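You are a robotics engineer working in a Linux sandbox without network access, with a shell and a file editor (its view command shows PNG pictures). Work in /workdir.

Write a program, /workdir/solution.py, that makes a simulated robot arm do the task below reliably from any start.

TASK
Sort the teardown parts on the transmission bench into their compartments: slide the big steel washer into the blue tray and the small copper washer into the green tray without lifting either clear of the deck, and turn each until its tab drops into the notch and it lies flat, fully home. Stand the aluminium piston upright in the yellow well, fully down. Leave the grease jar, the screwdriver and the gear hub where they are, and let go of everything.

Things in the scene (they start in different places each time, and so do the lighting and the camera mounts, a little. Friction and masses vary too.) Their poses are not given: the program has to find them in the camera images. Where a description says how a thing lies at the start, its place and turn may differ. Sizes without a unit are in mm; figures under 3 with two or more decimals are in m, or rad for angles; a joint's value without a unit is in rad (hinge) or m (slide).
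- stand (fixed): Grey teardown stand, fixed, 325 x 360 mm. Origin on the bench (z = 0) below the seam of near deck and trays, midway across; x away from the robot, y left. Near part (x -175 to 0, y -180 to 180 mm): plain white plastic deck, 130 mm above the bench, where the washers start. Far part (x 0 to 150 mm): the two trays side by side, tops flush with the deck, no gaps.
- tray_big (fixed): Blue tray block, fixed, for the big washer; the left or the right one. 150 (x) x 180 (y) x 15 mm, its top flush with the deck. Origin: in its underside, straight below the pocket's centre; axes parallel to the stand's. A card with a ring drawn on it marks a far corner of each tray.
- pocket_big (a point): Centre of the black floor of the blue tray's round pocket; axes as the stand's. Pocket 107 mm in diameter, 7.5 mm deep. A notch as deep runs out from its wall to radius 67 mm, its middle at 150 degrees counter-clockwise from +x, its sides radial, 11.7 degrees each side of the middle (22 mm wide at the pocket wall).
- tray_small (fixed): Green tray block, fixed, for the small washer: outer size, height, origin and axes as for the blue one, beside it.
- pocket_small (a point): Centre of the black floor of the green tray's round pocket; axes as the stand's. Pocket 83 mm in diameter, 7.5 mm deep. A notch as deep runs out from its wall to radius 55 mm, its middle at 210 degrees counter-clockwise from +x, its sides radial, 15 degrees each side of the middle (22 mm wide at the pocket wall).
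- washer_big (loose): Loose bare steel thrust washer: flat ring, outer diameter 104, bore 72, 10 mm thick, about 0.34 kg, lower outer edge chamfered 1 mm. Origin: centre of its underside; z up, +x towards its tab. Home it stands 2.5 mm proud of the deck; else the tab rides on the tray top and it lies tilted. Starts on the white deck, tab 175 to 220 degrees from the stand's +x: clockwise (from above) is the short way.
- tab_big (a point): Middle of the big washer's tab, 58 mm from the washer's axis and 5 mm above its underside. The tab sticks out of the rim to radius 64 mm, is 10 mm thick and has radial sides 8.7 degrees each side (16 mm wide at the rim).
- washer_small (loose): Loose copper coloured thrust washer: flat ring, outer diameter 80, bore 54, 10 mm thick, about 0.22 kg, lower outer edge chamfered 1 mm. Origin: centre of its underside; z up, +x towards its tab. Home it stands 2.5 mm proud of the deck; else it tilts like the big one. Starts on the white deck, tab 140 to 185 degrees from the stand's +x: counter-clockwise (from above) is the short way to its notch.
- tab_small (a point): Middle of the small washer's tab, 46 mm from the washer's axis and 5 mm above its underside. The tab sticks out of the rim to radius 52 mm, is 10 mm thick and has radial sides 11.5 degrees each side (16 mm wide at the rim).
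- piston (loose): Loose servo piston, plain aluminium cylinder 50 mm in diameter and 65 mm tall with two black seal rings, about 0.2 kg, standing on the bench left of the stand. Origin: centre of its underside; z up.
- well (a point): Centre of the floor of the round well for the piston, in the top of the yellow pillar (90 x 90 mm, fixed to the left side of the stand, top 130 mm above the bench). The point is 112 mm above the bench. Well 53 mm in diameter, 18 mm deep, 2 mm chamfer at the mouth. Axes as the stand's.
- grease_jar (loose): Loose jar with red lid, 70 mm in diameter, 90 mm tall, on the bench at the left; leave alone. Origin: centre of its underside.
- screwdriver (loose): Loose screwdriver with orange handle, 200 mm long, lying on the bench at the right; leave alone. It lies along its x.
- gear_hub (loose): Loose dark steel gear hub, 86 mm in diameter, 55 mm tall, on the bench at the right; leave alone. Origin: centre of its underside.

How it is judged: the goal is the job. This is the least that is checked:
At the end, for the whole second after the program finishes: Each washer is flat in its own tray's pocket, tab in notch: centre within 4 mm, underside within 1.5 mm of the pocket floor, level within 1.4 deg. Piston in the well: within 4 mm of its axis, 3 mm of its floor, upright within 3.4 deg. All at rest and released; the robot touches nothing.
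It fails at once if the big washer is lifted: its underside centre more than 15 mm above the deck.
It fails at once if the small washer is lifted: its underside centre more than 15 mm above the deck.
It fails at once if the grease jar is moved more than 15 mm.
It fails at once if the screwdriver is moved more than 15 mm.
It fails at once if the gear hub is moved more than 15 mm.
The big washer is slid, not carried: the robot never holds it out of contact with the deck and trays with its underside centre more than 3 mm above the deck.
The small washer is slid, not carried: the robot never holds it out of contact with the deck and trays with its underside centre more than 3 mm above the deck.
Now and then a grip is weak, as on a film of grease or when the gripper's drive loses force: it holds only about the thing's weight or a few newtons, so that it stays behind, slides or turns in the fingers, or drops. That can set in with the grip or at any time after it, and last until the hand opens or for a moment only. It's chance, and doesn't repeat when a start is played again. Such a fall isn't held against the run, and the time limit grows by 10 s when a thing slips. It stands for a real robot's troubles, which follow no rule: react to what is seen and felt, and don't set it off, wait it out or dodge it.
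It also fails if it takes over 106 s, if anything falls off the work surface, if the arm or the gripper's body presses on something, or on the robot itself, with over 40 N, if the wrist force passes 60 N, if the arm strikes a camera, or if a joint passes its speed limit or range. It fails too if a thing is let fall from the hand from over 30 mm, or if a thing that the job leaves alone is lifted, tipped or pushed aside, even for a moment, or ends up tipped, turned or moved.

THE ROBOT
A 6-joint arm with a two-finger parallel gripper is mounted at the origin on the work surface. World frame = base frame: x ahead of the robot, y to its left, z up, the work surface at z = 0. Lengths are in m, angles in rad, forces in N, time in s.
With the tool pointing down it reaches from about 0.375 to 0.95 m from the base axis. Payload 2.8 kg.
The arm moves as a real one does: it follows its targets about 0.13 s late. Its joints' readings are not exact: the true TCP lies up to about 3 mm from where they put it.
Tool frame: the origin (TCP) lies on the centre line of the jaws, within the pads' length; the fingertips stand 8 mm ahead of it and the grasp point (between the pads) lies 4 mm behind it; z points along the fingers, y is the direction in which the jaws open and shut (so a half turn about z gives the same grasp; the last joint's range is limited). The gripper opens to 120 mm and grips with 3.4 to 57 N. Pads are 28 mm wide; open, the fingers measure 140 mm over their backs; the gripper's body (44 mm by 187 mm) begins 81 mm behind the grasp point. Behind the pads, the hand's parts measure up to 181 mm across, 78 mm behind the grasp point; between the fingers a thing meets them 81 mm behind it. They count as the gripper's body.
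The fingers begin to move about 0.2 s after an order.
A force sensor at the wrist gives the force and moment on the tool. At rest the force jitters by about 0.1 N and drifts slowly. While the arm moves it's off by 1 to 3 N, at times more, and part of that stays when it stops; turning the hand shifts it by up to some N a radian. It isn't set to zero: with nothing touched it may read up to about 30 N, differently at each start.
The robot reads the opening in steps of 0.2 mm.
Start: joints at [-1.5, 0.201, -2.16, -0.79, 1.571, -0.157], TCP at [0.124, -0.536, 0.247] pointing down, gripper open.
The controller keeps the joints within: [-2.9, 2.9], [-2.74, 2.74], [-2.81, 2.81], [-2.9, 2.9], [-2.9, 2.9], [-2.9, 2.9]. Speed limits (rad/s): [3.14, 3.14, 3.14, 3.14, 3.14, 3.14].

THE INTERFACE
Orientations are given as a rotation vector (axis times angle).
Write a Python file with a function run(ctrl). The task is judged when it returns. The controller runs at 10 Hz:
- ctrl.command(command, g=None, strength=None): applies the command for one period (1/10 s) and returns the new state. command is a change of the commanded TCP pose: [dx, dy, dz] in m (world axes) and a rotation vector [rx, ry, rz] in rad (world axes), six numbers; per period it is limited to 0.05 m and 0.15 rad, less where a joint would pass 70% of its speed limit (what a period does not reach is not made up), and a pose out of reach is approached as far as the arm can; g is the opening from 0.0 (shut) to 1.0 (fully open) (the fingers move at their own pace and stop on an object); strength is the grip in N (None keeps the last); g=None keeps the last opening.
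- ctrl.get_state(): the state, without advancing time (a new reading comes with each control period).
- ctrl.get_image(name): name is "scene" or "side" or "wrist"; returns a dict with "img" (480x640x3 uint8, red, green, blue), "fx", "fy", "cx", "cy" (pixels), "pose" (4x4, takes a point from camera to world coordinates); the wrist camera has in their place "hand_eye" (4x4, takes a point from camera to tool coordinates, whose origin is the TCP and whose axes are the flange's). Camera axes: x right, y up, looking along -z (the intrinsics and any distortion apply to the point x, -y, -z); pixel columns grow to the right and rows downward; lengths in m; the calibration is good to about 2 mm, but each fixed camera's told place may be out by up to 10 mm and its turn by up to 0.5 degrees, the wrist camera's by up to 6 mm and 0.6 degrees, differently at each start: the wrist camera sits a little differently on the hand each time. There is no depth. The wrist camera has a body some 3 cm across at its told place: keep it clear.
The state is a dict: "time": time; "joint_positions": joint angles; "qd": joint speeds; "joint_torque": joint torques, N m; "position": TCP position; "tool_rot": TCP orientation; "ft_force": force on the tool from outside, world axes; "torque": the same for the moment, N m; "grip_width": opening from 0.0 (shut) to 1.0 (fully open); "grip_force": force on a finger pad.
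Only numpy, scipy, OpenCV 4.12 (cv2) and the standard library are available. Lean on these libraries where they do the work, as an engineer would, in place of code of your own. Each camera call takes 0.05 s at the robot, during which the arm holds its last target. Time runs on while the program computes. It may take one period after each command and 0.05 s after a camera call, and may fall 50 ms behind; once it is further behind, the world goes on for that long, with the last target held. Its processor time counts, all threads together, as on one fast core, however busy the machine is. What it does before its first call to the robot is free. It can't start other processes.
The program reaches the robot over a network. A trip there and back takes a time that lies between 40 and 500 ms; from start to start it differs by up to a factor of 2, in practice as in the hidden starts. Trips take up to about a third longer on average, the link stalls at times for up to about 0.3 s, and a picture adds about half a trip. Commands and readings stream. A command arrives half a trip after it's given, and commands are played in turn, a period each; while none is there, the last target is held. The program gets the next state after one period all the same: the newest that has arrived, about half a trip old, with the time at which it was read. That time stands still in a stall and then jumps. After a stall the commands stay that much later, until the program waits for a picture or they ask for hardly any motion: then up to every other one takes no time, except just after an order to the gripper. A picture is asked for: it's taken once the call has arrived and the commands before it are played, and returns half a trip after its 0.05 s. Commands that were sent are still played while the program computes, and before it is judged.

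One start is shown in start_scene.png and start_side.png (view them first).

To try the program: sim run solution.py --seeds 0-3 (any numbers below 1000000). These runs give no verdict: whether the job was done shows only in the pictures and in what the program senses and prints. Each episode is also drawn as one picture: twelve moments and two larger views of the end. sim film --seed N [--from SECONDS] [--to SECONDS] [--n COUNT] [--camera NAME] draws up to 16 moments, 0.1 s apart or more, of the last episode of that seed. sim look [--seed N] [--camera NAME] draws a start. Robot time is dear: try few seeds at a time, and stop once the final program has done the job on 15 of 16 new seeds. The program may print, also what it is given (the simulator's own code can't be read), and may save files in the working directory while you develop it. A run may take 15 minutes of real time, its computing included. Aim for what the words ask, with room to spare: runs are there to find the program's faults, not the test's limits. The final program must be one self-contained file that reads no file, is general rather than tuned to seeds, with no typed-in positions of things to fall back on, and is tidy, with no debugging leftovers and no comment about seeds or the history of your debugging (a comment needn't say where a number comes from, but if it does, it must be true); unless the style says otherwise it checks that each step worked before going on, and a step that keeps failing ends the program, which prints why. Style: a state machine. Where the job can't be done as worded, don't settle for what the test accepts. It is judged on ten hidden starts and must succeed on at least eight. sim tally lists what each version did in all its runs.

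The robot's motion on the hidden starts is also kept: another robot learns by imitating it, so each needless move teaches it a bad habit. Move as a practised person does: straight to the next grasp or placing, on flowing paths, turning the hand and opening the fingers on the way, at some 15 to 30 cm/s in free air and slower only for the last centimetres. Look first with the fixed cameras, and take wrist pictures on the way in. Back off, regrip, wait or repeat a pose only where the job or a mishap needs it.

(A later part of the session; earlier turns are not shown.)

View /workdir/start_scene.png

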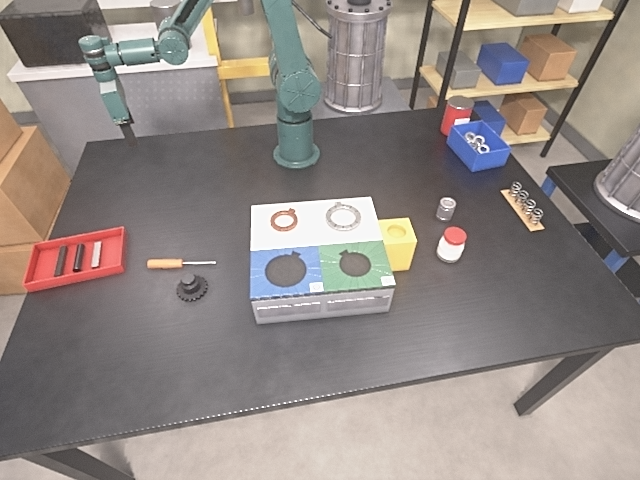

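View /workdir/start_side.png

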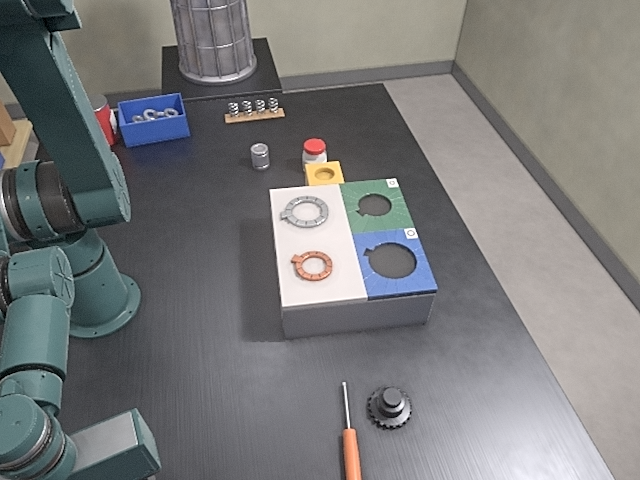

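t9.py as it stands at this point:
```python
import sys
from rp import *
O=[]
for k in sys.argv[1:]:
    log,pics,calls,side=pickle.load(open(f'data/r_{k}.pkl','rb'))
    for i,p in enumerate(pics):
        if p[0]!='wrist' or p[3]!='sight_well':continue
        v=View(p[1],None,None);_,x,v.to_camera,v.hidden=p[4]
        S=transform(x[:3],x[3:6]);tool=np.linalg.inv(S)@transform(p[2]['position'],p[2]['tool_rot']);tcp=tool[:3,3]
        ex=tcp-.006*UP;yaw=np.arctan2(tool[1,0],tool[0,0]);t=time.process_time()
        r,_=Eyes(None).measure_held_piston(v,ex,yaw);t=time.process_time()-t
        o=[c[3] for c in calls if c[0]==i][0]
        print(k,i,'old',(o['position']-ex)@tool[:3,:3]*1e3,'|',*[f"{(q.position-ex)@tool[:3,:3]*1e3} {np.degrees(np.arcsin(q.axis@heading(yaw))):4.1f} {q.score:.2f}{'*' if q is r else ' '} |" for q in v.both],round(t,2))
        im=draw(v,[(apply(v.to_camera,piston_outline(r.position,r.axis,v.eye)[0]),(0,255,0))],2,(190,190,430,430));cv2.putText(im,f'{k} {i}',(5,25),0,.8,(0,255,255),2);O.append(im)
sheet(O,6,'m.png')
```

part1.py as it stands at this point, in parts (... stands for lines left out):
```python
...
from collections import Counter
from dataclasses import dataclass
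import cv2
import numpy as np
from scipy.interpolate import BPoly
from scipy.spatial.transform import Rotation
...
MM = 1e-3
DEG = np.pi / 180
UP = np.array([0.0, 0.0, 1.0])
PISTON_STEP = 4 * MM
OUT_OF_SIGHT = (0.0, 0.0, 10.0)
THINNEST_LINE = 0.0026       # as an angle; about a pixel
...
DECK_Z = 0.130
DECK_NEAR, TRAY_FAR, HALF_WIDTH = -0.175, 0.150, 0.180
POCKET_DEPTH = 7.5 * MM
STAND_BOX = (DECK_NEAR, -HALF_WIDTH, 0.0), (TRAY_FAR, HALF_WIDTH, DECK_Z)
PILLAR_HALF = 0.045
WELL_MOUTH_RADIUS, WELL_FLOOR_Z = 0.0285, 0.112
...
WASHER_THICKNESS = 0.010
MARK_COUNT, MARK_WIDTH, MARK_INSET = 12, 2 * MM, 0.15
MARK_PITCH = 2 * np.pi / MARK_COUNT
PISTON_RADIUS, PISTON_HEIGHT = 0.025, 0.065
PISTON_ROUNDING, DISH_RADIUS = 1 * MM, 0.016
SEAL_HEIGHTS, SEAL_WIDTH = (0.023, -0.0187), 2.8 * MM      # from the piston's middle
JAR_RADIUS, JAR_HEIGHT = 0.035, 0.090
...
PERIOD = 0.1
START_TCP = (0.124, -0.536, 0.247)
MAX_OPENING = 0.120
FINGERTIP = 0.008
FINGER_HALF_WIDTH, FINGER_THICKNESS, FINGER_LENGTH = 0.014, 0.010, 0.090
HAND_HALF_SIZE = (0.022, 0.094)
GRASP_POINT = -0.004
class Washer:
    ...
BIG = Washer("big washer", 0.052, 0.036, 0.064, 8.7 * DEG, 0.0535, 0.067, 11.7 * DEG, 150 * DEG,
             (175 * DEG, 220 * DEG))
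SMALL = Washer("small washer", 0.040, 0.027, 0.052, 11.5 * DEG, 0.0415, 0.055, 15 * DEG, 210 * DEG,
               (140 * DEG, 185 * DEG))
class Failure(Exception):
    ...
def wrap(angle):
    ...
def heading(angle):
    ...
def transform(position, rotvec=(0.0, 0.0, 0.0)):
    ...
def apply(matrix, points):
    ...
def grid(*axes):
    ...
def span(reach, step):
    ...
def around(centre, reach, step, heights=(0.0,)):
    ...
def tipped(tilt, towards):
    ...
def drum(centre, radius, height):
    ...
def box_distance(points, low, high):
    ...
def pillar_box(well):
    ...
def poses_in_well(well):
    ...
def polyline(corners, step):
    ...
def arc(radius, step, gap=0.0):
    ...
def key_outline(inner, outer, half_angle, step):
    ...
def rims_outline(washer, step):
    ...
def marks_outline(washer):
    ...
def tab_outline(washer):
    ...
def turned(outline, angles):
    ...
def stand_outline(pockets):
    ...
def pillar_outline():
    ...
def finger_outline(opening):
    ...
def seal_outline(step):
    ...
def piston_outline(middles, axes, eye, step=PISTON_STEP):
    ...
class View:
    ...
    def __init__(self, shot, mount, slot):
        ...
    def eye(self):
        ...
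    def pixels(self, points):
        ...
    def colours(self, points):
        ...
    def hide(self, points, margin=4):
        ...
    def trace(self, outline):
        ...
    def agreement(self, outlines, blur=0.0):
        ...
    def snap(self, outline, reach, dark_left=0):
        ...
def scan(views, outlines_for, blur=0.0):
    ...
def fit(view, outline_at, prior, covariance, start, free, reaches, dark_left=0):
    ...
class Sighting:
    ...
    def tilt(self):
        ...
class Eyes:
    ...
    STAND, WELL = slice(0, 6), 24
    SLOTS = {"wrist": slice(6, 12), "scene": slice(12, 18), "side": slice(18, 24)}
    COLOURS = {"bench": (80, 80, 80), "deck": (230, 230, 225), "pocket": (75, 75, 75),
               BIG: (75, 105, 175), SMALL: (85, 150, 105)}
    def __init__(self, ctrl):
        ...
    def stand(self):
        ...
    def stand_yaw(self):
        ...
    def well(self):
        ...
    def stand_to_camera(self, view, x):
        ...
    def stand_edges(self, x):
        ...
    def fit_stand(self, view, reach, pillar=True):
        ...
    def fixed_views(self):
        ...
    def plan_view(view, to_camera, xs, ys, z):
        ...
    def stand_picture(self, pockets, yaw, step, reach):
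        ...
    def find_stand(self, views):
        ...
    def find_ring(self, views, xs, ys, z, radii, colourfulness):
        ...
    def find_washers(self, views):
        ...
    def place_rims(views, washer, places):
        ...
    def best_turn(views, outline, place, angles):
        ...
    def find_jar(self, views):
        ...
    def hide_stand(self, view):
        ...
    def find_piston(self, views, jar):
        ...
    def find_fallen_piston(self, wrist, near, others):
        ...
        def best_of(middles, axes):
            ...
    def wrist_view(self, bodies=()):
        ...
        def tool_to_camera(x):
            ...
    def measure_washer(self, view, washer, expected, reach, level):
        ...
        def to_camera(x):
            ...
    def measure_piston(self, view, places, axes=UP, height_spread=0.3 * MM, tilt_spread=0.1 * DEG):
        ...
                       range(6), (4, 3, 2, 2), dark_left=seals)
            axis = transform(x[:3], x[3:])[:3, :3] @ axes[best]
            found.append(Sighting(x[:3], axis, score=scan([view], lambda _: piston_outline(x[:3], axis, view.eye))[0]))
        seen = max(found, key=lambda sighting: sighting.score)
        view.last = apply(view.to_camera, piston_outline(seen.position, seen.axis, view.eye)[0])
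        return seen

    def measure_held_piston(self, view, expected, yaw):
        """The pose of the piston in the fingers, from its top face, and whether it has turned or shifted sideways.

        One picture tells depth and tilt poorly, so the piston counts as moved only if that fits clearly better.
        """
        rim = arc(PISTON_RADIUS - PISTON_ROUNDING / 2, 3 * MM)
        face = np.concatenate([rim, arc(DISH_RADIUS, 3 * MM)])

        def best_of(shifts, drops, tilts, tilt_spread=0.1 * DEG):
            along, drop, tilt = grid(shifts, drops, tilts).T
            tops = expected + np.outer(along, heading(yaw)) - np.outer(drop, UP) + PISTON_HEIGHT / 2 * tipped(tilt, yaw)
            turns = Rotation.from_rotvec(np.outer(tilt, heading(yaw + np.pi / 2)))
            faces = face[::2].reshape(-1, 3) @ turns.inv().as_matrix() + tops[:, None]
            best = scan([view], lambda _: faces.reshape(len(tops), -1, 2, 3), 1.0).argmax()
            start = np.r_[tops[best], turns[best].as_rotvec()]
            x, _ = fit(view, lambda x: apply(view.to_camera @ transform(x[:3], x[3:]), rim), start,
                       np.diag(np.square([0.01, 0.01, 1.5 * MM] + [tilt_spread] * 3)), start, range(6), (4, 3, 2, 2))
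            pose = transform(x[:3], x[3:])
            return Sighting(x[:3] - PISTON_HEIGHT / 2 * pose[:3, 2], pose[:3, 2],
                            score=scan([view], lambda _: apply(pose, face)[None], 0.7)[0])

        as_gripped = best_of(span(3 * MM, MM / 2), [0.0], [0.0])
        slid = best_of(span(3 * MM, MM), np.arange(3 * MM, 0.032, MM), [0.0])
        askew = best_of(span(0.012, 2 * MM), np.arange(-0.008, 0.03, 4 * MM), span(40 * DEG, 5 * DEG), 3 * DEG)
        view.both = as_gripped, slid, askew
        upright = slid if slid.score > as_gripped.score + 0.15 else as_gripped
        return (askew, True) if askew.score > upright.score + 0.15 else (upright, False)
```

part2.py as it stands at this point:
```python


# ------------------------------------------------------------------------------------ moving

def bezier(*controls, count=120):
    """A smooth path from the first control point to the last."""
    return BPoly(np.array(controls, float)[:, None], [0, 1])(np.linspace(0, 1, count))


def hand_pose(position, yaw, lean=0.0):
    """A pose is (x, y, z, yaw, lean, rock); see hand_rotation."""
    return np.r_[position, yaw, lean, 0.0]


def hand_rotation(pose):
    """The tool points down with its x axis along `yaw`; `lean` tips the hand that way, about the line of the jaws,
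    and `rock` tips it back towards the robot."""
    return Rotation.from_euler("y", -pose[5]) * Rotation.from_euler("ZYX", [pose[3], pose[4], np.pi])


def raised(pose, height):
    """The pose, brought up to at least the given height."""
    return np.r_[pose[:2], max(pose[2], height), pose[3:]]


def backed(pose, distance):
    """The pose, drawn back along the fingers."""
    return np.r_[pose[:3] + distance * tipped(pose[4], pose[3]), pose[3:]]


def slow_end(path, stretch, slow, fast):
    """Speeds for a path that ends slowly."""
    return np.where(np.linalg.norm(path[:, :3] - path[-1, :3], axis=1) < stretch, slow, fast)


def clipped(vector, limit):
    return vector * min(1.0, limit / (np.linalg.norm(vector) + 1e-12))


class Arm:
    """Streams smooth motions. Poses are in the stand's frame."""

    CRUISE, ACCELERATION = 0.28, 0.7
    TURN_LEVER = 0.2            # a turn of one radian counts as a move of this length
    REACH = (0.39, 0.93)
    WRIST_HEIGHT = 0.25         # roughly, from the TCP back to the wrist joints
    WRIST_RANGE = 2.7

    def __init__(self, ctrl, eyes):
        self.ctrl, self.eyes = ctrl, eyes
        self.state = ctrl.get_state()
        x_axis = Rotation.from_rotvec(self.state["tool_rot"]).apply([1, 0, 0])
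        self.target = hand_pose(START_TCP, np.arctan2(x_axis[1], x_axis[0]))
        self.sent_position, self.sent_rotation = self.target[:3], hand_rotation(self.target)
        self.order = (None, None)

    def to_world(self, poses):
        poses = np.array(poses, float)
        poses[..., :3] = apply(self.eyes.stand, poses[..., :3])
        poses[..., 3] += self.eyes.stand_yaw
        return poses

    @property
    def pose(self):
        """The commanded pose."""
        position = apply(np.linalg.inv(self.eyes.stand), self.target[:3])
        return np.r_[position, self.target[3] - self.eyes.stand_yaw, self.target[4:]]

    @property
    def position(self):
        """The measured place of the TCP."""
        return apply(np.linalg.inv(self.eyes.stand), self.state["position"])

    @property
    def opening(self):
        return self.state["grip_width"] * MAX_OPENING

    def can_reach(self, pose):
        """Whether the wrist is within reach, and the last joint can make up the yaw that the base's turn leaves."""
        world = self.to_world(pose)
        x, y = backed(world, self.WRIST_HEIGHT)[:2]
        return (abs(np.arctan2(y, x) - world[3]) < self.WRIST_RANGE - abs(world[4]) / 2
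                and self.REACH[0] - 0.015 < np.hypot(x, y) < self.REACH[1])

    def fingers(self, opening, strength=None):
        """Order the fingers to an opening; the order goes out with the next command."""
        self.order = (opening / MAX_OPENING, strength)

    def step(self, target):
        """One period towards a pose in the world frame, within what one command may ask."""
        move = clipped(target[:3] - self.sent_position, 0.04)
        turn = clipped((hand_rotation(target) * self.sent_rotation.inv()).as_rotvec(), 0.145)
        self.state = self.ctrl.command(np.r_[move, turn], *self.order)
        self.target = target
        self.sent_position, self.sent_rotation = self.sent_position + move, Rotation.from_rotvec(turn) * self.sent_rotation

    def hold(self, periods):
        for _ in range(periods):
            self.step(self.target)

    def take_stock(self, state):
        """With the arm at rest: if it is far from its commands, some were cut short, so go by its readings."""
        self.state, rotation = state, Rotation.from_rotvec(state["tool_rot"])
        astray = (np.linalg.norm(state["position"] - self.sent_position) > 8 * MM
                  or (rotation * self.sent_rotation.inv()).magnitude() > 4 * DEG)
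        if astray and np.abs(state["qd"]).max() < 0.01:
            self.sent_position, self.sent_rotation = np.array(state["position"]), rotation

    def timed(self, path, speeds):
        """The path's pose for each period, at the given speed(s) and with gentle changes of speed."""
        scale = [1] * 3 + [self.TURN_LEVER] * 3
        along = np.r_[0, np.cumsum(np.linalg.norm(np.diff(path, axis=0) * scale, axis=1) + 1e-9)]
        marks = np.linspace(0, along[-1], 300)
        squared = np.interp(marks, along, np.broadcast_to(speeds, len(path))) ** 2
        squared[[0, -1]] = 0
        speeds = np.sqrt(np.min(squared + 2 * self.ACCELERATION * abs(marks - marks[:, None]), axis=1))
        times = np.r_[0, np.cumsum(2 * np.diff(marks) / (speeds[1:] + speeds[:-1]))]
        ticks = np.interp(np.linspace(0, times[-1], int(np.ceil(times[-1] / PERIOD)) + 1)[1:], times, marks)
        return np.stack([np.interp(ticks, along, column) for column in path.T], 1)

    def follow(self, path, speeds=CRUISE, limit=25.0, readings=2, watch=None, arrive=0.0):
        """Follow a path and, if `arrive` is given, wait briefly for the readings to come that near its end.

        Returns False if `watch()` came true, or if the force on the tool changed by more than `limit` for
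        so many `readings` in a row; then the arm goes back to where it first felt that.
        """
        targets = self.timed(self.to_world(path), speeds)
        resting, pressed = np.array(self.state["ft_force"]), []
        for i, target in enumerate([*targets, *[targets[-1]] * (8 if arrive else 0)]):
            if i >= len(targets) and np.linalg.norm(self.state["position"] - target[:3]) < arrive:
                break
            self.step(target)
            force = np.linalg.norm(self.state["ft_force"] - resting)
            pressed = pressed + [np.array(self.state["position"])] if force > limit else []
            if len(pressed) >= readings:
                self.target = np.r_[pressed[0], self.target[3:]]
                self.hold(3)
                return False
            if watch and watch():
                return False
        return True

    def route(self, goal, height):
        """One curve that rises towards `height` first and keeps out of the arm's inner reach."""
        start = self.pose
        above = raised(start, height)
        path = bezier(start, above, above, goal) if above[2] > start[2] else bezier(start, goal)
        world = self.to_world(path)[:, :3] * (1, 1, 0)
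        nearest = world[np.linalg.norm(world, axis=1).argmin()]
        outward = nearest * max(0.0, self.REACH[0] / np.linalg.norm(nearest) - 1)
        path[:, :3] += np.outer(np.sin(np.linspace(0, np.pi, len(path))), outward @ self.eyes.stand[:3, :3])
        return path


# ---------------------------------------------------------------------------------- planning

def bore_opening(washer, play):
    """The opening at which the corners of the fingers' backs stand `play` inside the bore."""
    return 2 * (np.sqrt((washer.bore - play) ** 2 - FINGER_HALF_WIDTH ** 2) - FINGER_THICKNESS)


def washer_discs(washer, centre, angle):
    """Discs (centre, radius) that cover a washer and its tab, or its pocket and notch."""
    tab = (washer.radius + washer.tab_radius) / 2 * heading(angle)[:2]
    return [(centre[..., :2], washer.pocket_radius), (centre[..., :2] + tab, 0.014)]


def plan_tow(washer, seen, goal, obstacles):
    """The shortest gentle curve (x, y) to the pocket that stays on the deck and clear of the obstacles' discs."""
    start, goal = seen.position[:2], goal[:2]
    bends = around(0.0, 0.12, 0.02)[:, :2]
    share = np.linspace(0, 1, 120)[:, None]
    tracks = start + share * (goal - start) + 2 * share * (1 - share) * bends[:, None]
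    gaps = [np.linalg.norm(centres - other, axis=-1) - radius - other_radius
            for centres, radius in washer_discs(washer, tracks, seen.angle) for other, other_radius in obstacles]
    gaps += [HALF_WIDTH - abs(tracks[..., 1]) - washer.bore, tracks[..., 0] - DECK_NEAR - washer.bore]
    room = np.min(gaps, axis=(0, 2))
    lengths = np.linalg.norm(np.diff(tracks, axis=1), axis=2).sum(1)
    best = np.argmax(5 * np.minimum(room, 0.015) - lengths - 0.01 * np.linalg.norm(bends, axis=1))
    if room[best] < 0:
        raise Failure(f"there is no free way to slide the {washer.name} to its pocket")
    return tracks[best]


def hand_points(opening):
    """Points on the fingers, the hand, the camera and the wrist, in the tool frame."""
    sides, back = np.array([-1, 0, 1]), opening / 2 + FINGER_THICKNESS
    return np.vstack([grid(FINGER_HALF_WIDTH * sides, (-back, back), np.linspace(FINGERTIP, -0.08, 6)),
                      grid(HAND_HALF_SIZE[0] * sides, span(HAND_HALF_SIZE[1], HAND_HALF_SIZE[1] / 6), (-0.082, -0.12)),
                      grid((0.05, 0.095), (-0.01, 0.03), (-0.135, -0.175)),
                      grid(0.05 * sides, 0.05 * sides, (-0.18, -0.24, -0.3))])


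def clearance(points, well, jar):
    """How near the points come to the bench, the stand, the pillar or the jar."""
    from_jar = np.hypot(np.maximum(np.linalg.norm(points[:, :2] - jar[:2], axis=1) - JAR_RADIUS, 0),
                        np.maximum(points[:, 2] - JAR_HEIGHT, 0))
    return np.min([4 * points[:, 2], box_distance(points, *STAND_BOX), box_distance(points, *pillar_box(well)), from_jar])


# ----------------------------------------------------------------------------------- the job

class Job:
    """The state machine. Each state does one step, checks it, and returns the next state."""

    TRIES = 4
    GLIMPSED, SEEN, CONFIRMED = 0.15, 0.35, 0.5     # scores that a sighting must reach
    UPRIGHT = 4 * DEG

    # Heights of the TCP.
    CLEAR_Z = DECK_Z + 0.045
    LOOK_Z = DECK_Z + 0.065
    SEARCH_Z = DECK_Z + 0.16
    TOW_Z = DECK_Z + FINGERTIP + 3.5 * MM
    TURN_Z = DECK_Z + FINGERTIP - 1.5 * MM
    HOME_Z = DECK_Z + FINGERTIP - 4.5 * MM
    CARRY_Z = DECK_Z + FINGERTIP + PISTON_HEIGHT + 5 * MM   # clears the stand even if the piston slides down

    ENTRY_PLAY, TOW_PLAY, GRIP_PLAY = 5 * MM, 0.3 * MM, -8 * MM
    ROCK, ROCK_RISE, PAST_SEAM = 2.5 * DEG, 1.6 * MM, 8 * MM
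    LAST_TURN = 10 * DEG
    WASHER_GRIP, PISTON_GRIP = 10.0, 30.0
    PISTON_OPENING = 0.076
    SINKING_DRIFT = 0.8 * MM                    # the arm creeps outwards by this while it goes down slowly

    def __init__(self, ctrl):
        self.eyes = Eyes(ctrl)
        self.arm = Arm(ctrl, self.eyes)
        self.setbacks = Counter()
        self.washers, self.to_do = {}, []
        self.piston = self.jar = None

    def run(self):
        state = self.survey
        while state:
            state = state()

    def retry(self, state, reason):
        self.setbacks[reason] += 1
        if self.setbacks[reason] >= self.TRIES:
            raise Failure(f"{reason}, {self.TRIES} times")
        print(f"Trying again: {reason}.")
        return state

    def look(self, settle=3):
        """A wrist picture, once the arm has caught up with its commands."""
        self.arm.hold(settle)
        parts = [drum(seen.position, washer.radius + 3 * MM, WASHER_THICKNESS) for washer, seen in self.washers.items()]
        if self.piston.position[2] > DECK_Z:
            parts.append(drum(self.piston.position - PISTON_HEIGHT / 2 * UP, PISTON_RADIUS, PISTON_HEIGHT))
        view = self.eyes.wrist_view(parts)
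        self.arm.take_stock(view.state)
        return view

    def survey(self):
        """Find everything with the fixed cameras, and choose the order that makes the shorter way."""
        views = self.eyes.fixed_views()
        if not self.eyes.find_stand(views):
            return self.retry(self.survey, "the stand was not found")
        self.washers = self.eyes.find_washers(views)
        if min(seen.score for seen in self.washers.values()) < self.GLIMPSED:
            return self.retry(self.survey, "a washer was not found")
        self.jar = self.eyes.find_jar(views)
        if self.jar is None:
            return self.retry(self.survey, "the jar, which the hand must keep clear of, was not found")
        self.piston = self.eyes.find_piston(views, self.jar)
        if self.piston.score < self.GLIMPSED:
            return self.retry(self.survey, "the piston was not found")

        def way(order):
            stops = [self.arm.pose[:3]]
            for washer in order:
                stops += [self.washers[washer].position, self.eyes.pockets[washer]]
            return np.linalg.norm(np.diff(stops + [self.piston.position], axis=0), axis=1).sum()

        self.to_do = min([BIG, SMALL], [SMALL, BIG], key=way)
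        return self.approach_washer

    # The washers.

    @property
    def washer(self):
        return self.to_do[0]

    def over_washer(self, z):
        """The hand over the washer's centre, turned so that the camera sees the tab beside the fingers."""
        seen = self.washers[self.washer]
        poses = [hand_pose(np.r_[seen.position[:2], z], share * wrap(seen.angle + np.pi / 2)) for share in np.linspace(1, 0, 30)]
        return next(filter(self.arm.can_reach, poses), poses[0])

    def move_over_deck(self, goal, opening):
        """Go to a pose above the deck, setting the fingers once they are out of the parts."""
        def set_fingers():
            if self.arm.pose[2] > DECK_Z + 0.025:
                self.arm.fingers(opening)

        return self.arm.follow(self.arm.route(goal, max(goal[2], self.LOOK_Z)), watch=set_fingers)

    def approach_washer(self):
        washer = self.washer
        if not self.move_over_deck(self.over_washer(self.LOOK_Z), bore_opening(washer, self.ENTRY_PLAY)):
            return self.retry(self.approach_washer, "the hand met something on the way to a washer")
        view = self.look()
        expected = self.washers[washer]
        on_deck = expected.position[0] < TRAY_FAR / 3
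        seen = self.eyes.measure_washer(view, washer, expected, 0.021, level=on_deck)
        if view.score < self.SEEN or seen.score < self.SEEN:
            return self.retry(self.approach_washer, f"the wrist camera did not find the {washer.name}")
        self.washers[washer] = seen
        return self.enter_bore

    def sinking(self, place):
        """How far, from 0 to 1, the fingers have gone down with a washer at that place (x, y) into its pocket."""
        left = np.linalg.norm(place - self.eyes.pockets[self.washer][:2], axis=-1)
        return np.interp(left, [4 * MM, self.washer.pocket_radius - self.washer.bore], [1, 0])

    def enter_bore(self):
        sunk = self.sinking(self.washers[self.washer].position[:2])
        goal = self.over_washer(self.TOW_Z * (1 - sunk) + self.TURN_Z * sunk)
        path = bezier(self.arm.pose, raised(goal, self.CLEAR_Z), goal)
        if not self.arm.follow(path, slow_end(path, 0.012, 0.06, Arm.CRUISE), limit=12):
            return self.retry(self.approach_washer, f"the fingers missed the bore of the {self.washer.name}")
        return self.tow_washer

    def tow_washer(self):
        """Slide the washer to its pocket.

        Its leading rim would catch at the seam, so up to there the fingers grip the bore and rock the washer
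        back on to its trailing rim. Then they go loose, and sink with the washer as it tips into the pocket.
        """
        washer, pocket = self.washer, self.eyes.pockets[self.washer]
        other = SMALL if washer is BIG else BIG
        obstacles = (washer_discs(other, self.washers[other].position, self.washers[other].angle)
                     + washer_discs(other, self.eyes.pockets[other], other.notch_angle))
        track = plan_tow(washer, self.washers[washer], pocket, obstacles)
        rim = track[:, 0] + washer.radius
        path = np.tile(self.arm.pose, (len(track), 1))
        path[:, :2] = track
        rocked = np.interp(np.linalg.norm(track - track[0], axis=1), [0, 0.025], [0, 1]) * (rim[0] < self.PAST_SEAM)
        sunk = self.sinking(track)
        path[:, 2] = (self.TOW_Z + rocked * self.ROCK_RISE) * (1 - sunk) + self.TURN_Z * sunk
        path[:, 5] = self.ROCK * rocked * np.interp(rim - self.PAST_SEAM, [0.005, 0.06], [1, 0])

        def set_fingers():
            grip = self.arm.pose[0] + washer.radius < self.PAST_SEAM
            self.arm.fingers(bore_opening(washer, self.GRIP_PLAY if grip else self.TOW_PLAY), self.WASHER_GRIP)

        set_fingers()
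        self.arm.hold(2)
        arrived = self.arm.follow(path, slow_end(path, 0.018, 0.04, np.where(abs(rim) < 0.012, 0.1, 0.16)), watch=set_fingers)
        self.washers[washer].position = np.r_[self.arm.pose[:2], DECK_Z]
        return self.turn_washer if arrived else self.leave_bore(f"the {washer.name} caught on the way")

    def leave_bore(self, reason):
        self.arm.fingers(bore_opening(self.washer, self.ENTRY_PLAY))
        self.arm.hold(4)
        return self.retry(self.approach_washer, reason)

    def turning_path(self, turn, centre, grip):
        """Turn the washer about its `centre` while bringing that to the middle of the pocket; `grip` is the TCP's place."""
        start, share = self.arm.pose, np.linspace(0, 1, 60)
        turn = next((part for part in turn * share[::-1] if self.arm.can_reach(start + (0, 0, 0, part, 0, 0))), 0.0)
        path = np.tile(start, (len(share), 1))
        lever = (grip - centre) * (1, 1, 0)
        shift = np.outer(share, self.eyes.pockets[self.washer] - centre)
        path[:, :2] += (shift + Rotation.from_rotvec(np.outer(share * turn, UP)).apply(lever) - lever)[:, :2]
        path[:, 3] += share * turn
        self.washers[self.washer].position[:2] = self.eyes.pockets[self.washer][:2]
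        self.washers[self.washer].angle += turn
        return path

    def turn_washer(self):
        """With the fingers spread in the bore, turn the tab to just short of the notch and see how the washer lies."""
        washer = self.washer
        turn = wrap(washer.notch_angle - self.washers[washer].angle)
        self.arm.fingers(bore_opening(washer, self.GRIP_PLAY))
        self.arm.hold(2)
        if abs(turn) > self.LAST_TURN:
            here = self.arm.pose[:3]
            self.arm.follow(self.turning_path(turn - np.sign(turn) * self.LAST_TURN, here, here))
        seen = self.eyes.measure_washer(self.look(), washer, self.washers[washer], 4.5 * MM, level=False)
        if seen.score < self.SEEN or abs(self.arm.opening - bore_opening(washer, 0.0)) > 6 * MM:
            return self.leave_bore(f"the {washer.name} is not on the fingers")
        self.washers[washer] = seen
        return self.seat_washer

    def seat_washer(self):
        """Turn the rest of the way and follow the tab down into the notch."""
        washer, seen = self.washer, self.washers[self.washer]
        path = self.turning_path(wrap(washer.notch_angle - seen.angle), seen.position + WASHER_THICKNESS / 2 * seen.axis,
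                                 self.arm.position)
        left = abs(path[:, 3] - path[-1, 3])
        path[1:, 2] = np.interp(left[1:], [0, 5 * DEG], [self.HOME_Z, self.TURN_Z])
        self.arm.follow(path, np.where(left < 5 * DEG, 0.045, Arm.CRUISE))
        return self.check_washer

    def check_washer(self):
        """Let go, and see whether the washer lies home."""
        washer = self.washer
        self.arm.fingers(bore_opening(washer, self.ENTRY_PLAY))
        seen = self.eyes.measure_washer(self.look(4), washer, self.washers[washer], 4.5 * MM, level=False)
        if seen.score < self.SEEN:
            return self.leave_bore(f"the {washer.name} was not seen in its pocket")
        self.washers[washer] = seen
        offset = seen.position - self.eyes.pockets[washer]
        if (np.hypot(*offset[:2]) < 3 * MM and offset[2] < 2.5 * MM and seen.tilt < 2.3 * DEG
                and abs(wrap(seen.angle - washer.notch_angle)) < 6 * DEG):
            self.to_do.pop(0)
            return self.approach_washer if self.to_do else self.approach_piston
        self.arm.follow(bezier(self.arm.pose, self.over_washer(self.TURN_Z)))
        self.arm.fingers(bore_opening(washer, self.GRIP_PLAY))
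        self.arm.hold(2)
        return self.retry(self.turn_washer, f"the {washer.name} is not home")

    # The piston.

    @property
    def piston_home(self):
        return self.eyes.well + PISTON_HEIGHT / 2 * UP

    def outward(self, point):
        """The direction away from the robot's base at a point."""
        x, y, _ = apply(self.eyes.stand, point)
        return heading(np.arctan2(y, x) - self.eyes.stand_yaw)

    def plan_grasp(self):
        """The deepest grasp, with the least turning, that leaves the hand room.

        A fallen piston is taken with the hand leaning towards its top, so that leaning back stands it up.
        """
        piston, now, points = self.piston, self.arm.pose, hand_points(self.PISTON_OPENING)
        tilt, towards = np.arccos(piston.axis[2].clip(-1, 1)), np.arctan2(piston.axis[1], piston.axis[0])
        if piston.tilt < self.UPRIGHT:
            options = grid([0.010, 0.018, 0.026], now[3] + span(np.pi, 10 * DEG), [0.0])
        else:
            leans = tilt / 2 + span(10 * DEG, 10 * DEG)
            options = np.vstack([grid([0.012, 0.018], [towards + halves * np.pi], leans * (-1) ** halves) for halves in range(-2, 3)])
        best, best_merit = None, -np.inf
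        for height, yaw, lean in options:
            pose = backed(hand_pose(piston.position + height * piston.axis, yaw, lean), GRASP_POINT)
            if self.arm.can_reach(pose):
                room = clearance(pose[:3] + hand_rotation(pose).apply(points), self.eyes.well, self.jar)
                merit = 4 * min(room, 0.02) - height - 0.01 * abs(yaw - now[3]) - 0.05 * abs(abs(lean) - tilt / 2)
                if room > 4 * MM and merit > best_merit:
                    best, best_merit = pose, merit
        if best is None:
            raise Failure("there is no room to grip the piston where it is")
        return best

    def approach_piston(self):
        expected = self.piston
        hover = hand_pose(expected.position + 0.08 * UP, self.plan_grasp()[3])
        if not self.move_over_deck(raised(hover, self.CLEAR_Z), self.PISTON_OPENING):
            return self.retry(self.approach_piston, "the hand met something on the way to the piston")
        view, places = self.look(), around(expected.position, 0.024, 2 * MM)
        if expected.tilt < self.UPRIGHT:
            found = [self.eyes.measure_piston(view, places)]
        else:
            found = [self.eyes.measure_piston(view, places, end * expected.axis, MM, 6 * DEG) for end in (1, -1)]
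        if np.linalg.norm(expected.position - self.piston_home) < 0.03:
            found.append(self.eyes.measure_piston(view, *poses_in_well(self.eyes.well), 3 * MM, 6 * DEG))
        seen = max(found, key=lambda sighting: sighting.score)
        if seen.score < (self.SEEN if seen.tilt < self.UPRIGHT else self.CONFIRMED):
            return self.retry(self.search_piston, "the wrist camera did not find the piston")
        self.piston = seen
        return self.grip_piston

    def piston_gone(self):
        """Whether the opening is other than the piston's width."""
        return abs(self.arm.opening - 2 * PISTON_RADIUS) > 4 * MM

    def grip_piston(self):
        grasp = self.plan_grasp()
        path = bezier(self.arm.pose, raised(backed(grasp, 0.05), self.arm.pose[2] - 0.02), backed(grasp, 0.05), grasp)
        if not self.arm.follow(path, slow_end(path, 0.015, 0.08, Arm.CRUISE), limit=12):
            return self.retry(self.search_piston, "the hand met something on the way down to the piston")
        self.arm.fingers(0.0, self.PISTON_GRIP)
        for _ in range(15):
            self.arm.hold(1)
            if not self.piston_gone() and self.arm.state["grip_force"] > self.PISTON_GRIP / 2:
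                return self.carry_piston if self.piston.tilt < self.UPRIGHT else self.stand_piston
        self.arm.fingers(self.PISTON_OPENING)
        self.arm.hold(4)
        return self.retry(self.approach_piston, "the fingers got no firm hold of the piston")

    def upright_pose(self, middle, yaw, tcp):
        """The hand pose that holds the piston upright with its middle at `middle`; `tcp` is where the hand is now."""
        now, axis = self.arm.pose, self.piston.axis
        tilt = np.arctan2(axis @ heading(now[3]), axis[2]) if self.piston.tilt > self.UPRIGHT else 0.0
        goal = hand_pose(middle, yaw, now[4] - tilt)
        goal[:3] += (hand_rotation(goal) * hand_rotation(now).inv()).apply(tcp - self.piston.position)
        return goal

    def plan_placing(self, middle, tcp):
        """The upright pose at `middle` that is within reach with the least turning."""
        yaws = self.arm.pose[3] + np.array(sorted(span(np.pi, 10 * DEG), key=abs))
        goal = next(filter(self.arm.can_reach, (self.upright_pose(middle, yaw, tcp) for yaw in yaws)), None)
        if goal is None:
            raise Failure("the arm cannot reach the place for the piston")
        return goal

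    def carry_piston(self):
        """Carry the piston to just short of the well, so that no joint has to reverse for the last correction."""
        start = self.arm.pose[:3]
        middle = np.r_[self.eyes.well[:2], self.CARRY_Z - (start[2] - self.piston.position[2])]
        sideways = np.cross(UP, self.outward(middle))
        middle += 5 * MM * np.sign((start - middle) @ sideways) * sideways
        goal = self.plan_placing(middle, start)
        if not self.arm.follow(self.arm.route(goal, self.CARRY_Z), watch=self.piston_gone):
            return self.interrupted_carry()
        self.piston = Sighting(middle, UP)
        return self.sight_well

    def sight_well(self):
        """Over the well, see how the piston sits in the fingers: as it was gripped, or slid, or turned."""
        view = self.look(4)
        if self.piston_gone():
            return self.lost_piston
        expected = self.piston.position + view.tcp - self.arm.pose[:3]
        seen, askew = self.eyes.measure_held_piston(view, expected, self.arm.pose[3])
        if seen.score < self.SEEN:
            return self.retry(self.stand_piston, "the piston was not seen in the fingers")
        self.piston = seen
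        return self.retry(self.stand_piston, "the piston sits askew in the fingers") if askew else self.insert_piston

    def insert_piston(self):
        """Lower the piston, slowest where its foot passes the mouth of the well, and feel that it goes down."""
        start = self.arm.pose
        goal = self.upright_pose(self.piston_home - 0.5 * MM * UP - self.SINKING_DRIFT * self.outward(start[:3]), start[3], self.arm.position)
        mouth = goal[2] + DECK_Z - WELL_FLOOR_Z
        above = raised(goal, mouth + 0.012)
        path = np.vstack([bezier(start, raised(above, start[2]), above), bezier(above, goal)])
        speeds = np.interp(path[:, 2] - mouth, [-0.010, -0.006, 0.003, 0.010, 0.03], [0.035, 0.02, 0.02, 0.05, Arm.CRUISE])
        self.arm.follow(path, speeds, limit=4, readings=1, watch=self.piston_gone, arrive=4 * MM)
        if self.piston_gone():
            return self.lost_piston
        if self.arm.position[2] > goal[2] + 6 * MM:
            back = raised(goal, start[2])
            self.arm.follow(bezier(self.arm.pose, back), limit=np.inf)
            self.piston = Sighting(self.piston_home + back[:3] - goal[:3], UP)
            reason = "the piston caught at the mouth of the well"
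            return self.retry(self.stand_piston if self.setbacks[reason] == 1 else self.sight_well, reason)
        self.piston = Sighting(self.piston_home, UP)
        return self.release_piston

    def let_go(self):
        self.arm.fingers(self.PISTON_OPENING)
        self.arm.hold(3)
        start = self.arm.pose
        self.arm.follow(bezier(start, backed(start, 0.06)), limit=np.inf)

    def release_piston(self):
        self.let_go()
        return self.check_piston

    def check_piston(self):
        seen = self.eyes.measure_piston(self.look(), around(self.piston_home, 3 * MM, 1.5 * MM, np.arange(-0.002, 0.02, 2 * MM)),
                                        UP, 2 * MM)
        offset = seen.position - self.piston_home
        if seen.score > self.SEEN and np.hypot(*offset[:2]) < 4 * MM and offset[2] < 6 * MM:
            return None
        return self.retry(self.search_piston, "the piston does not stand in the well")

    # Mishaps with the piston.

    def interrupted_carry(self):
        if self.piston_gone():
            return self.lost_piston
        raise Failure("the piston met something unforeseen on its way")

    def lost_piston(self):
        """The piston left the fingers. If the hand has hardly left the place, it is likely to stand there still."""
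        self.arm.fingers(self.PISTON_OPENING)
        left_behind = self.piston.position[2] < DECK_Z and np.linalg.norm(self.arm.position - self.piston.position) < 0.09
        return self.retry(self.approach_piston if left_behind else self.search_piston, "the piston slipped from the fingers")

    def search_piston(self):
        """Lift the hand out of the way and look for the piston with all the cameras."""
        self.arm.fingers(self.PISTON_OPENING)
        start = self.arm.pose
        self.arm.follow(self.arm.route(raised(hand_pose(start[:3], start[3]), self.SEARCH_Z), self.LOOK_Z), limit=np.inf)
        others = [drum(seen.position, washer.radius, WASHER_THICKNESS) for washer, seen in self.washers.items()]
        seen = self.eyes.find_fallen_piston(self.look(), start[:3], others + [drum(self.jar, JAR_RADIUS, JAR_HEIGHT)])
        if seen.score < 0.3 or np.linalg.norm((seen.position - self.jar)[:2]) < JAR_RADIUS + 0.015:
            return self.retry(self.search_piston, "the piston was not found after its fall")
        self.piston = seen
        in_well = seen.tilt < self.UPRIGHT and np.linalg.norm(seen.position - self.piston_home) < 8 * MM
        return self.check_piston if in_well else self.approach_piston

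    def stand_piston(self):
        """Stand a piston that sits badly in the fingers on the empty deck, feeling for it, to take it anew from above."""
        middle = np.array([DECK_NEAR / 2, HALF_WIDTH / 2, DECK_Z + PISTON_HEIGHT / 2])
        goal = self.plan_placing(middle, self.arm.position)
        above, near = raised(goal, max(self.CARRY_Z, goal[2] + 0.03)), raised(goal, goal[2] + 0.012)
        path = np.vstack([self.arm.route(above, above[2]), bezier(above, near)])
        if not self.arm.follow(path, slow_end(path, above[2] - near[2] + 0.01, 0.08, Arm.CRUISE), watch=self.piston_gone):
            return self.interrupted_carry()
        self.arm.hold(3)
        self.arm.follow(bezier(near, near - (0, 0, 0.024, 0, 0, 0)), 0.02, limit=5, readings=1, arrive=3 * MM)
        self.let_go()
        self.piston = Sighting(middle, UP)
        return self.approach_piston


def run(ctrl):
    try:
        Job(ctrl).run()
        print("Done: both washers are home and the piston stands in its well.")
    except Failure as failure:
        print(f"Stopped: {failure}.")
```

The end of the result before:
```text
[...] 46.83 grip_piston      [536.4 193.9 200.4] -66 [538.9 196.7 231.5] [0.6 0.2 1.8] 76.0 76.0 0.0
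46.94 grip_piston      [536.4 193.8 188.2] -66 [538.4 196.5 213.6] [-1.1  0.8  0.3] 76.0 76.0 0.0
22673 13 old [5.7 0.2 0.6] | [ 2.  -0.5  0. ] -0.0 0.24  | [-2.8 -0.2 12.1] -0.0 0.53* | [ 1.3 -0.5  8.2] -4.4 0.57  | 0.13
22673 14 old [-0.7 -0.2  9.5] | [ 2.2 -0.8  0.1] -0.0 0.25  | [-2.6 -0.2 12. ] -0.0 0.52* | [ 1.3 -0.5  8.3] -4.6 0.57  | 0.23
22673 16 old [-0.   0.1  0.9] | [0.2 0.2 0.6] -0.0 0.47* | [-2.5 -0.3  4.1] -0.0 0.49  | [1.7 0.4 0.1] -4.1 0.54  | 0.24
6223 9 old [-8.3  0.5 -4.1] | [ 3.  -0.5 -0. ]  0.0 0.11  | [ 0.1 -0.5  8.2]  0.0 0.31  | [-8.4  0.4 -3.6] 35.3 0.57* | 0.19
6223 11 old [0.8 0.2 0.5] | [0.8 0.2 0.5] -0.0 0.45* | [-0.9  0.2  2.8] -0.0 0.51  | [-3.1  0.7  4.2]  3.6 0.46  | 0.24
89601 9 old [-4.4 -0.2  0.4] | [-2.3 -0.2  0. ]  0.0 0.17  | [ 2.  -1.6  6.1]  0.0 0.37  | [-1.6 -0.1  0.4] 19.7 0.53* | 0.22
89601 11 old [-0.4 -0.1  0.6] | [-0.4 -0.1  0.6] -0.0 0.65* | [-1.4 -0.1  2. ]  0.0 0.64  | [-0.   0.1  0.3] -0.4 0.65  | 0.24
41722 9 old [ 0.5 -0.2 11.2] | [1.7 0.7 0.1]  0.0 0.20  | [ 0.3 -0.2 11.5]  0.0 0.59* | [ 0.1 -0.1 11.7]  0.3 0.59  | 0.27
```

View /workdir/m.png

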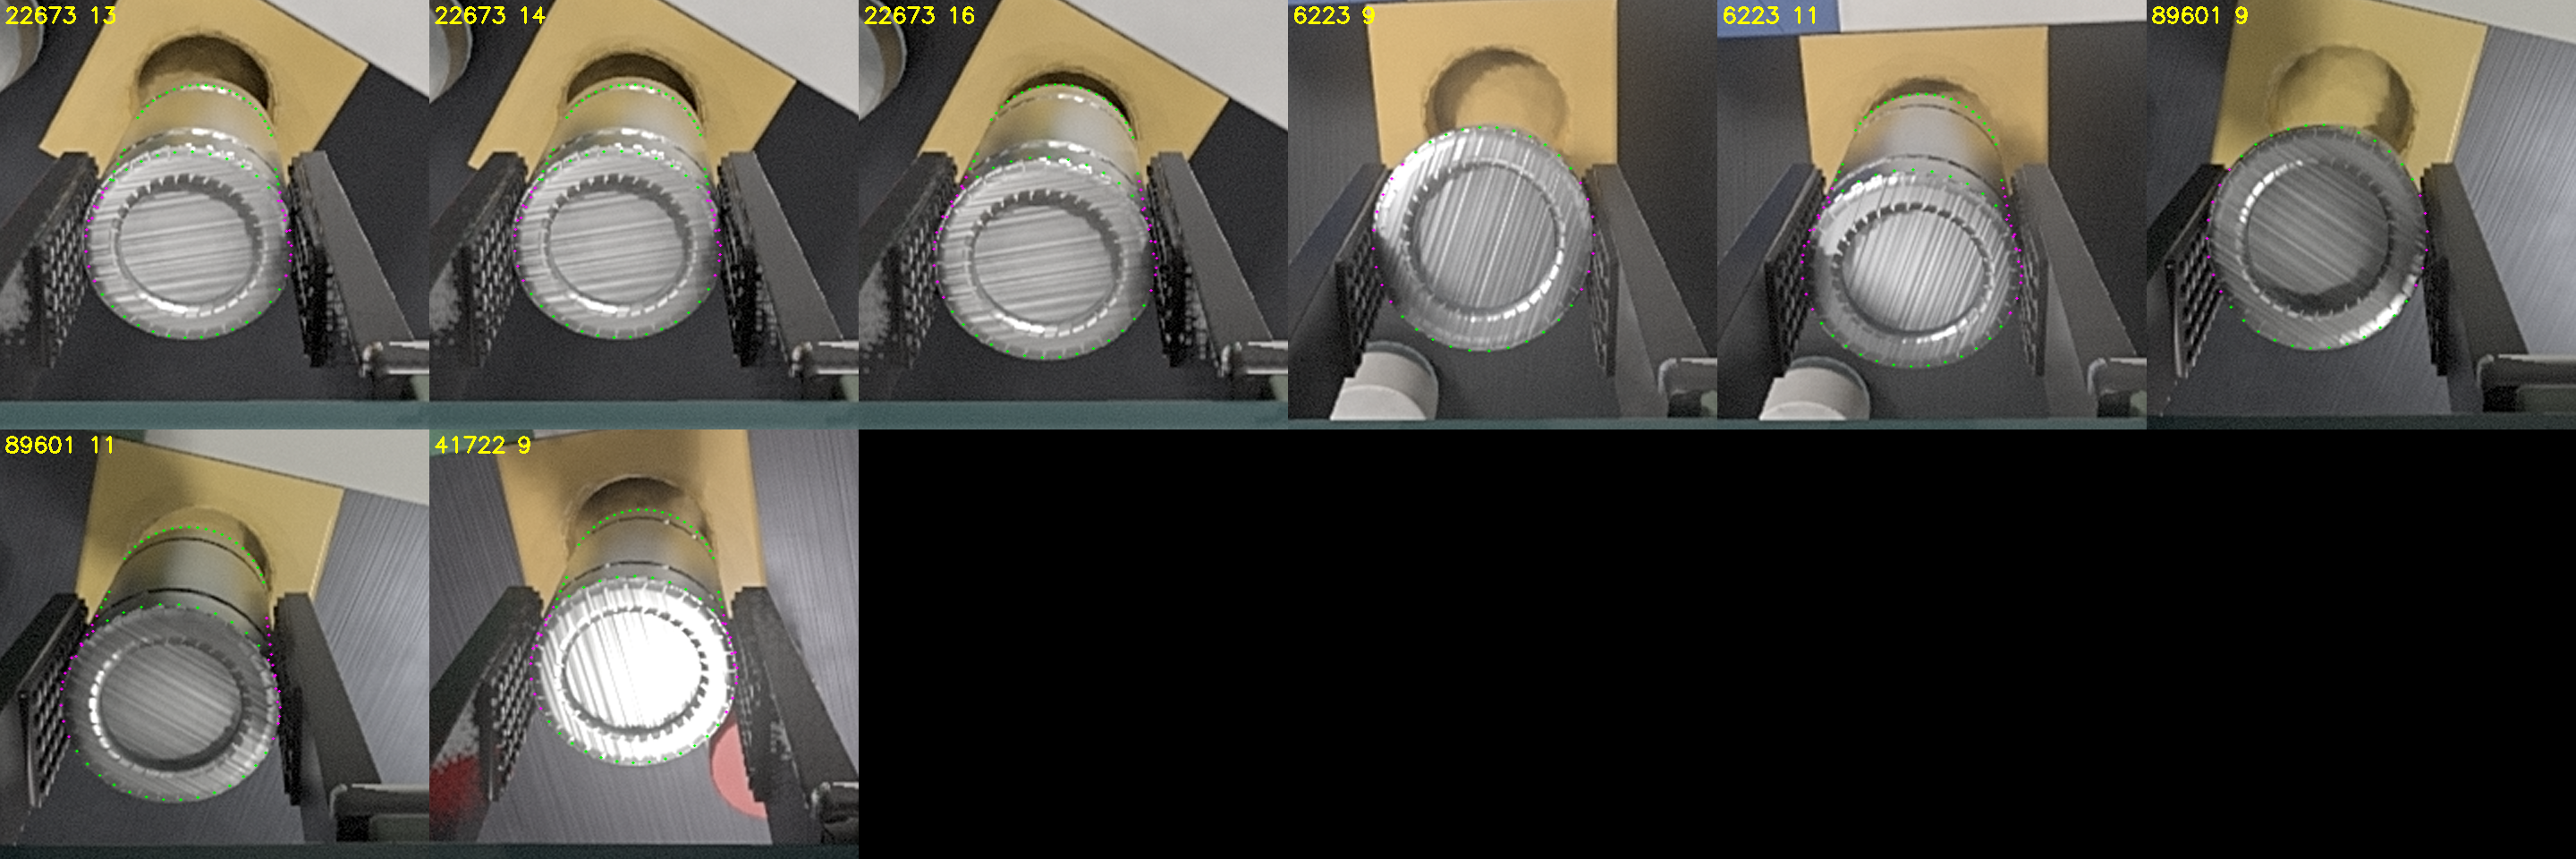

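```bash
cd /workdir && python3 - <<'E'
s=open('part1.py').read()
def rep(a,b):
    global s
    assert s.count(a)==1,a
    s=s.replace(a,b)
s=s[:s.index("    def measure_held_piston")]+'''    def measure_held_piston(self, view, expected, yaw):
        """The pose of the piston in the fingers, from its top face, and whether it sits askew.

        One picture tells depth and tilt poorly, so the piston counts as slid or askew only if that fits clearly better.
        """
        rim = arc(PISTON_RADIUS - PISTON_ROUNDING / 2, 3 * MM)
        face = np.concatenate([rim, arc(DISH_RADIUS, 3 * MM)])

        def best_of(shifts, drops, tilts, spreads):
            along, drop, tilt = grid(shifts, drops, tilts).T
            tops = expected + np.outer(along, heading(yaw)) - np.outer(drop, UP) + PISTON_HEIGHT / 2 * tipped(tilt, yaw)
            turns = Rotation.from_rotvec(np.outer(tilt, heading(yaw + np.pi / 2)))
            faces = face[::2].reshape(-1, 3) @ turns.inv().as_matrix() + tops[:, None]
            rough = scan([view], lambda _: faces.reshape(len(tops), -1, 2, 3), 1.0)
            best = np.argmax(rough - 0.03 * (along / spreads[0]) ** 2)
            start = np.r_[tops[best], turns[best].as_rotvec()]
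            x, _ = fit(view, lambda x: apply(view.to_camera @ transform(x[:3], x[3:]), rim), start,
                       np.diag(np.repeat(np.square(spreads), (2, 1, 3))), start, range(6), (4, 3, 2, 2))
            pose = transform(x[:3], x[3:])
            seen = Sighting(x[:3] - PISTON_HEIGHT / 2 * pose[:3, 2], pose[:3, 2],
                            score=scan([view], lambda _: apply(pose, face)[None], 0.7)[0])
            return seen, seen.score - 0.03 * ((seen.position - expected) @ heading(yaw) / spreads[0]) ** 2

        upright = (2 * MM, 1.5 * MM, 0.1 * DEG)
        options = [best_of(span(3 * MM, MM / 2), [0.0], [0.0], upright),
                   best_of(span(3 * MM, MM), np.arange(-0.01, 0.03, MM), [0.0], upright),
                   best_of(span(0.012, 2 * MM), np.arange(-0.008, 0.03, 4 * MM), span(40 * DEG, 5 * DEG),
                           (0.02, 1.5 * MM, 3 * DEG))]
        choice = np.argmax([merit - handicap for (_, merit), handicap in zip(options, (0.0, 0.08, 0.2))])
        view.both = [o[0] for o in options]
        return options[choice][0], choice == 2
'''
open('part1.py','w').write(s)
s=open('part2.py').read()
rep("""then the arm goes back to where it first felt that.""","""then the arm goes back to where it was before it felt that.""")
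rep("""        resting, pressed = np.array(self.state["ft_force"]), []
""","""        resting, free, pressed = np.array(self.state["ft_force"]), np.array(self.state["position"]), 0
""")
rep("""            force = np.linalg.norm(self.state["ft_force"] - resting)
            pressed = pressed + [np.array(self.state["position"])] if force > limit else []
            if len(pressed) >= readings:
                self.target = np.r_[pressed[0], self.target[3:]]
""","""            if np.linalg.norm(self.state["ft_force"] - resting) > limit:
                pressed += 1
            else:
                free, pressed = np.array(self.state["position"]), 0
            if pressed >= readings:
                self.target = np.r_[free, self.target[3:]]
""")
rep("10.0, 30.0","10.0, 20.0")
rep("""        self.arm.follow(path, speeds, limit=4, readings=1, watch=self.piston_gone, arrive=4 * MM)
""","""        self.arm.follow(path, speeds, limit=4, readings=1, watch=self.piston_gone, arrive=4 * MM)
""")
rep("if self.arm.position[2] > goal[2] + 6 * MM:","if max(self.arm.pose[2], self.arm.position[2]) > mouth - 6 * MM:")
rep("[-0.010, -0.006, 0.003, 0.010, 0.03], [0.035, 0.02, 0.02, 0.05, Arm.CRUISE]","[-0.010, -0.006, 0.003, 0.010, 0.03], [0.03, 0.02, 0.02, 0.05, Arm.CRUISE]")
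a=s.index("        goal = self.plan_placing(middle, self.arm.position)");b=s.index("        self.let_go()\n        self.piston = Sighting(middle")
s=s[:a]+'''        goal = self.plan_placing(middle, self.arm.pose[:3])
        above = raised(goal, max(self.CARRY_Z, goal[2] + 0.03))
        if not self.arm.follow(self.arm.route(above, above[2]), watch=self.piston_gone):
            return self.interrupted_carry()
        self.arm.hold(3)
        path = bezier(above, backed(goal, 0.0) - (0, 0, 0.012, 0, 0, 0))
        self.arm.follow(path, slow_end(path, 0.028, 0.02, 0.05), limit=6, readings=1, arrive=3 * MM)
'''.replace("backed(goal, 0.0)","goal")+s[b:]
open('part2.py','w').write(s)
E
python3 t9.py 72441 89601 37 74810 12597 44163 74142 21980 18720 15294 53740 8140 22673 41722 34609 6223
```

```text
72441 9 old [1.9 0.2 0.6] | [2.  0.2 1.4] -0.0 0.63* | [1.3 0.2 2.4]  0.0 0.66  | [-4.3 -0.9  7.8]  5.1 0.64  | 0.24
72441 10 old [ 5.4  0.8 -6.5] | [1.1 0.6 0.1] -0.0 0.51* | [-1.1  0.3  2.7] -0.0 0.48  | [ 2.  -1.7  0.1] -9.0 0.67  | 0.25
72441 11 old [-1.3  0.2 -7.1] | [-0.3  0.6  0.6] -0.0 0.29  | [-3.9  0.1 -3.1] -0.0 0.66* | [-3.5  0.  -3.2] -4.3 0.60  | 0.17
89601 9 old [-4.4 -0.2  0.4] | [ 0.7 -0.2  0. ] -0.0 0.13  | [-0.7 -1.6  9.7]  0.0 0.35  | [-1.6 -0.1  0.4] 19.7 0.53* | 0.2
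89601 11 old [-0.4 -0.1  0.6] | [-0.3 -0.1  0.5] -0.0 0.64* | [-0.3 -0.1  0.5] -0.0 0.64  | [-0.   0.1  0.3] -0.3 0.65  | 0.21
37 9 old [ 2.2 -0.  -2.2] | [ 1.3 -0.2 -0.1] -0.0 0.64* | [ 1.1 -0.2  0.3]  0.0 0.64  | [ 7.5  0.2 -7.8]  0.4 0.62  | 0.24
74810 9 old [-0.3  0.2  0.2] | [0.2 0.2 0.6] -0.0 0.62* | [-0.   0.1  0.9]  0.0 0.62  | [ 2.4  0.9 -3.5]  3.8 0.56  | 0.25
12597 9 old [0.3 0.1 0. ] | [ 0.6 -0.1  0.2] -0.0 0.54* | [ 0.3 -0.2  0.8]  0.0 0.55  | [ 2.3  0.5 -3.5]  3.7 0.51  | 0.18
44163 9 old [ 0.9  0.5 -0.3] | [0.8 0.4 0.8] -0.0 0.57* | [0.3 0.4 1.6]  0.0 0.57  | [-0.1  0.5 -0.4]  5.7 0.59  | 0.21
74142 9 old [ 0.8  0.2 -0. ] | [ 1.4  0.1 -0.5]  0.0 0.50* | [ 1.4  0.1 -0.5]  0.0 0.50  | [ 2.9  0.1 -3.6]  3.7 0.50  | 0.17
21980 9 old [0.9 0.  0.3] | [1.3 0.2 0.7] -0.0 0.53* | [1.1 0.3 1.1] -0.0 0.52  | [2.2 0.1 0.1] -1.0 0.51  | 0.2
18720 9 old [-0.7  0.7 -0.4] | [-0.8  0.1  0. ] -0.0 0.49* | [-1.8  0.   1.2]  0.0 0.53  | [-0.6  0.5  3.7] -3.0 0.49  | 0.16
15294 10 old [ 2.1 -0.   0. ] | [2.3 0.1 1.1] -0.0 0.55* | [ 1.1 -0.   2.8]  0.0 0.59  | [-4.1  0.1  7.6]  5.1 0.58  | 0.2
53740 13 old [ 0.6 -0.1 -0.3] | [ 0.6 -0.1  0.2] -0.0 0.59* | [ 0.5 -0.1  0.5]  0.0 0.59  | [ 1.8 -0.3  0.2] -4.5 0.52  | 0.12
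53740 14 old [ 0.3  1.1 -1.3] | [ 0.5 -0.1  0.3] -0.0 0.60* | [ 0.2 -0.1  0.6]  0.0 0.60  | [ 2.6  0.5 -3.8]  3.7 0.54  | 0.27
8140 11 old [-9.6 -0.2  8.4] | [ 0.3 -0.2  0.2]  0.0 0.23  | [-9.2 -0.3  5.8] -0.0 0.53  | [-4.5 -0.   1.1] -9.9 0.70* | 0.16
8140 12 old [ 2.2  7.7 28.1] | [2.5 0.4 2.2] -0.0 0.57* | [0.5 0.2 8.2]  0.0 0.57  | [-8.7  0.2 -6.7] 30.0 0.63  | 0.19
22673 13 old [5.7 0.2 0.6] | [ 2.  -0.3  0.1]  0.0 0.24  | [-2.8 -0.2 12.2] -0.0 0.53* | [ 1.3 -0.5  8.2] -4.4 0.57  | 0.32
22673 14 old [-0.7 -0.2  9.5] | [ 1.8 -0.   0.1]  0.0 0.23  | [-2.8 -0.2 12.2] -0.0 0.53* | [ 1.3 -0.5  8.3] -4.6 0.57  | 0.21
22673 16 old [-0.   0.1  0.9] | [0.4 0.2 0.4] -0.0 0.48* | [-1.1 -0.2  2.4]  0.0 0.47  | [1.7 0.4 0.1] -4.1 0.54  | 0.27
41722 9 old [ 0.5 -0.2 11.2] | [1.8 0.4 0.1]  0.0 0.19  | [ 0.3 -0.2 11.6]  0.0 0.59* | [ 0.1 -0.2 11.7]  0.3 0.59  | 0.2
34609 14 old [-0.7  0.3  0. ] | [-0.7  0.3  1.1] -0.0 0.67* | [-0.8  0.3  1.3] -0.0 0.67  | [0.2 0.6 0.3] -1.1 0.69  | 0.13
6223 9 old [-8.3  0.5 -4.1] | [ 1.7 -0.7 -0.2]  0.0 0.14  | [ 0.1 -0.5  8.3]  0.0 0.31  | [-8.4  0.4 -3.6] 35.3 0.57* | 0.25
6223 11 old [0.8 0.2 0.5] | [0.8 0.2 0.5] -0.0 0.45* | [-0.9  0.2  2.7] -0.0 0.51  | [-3.1  0.7  4.2]  3.6 0.46  | 0.16
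```

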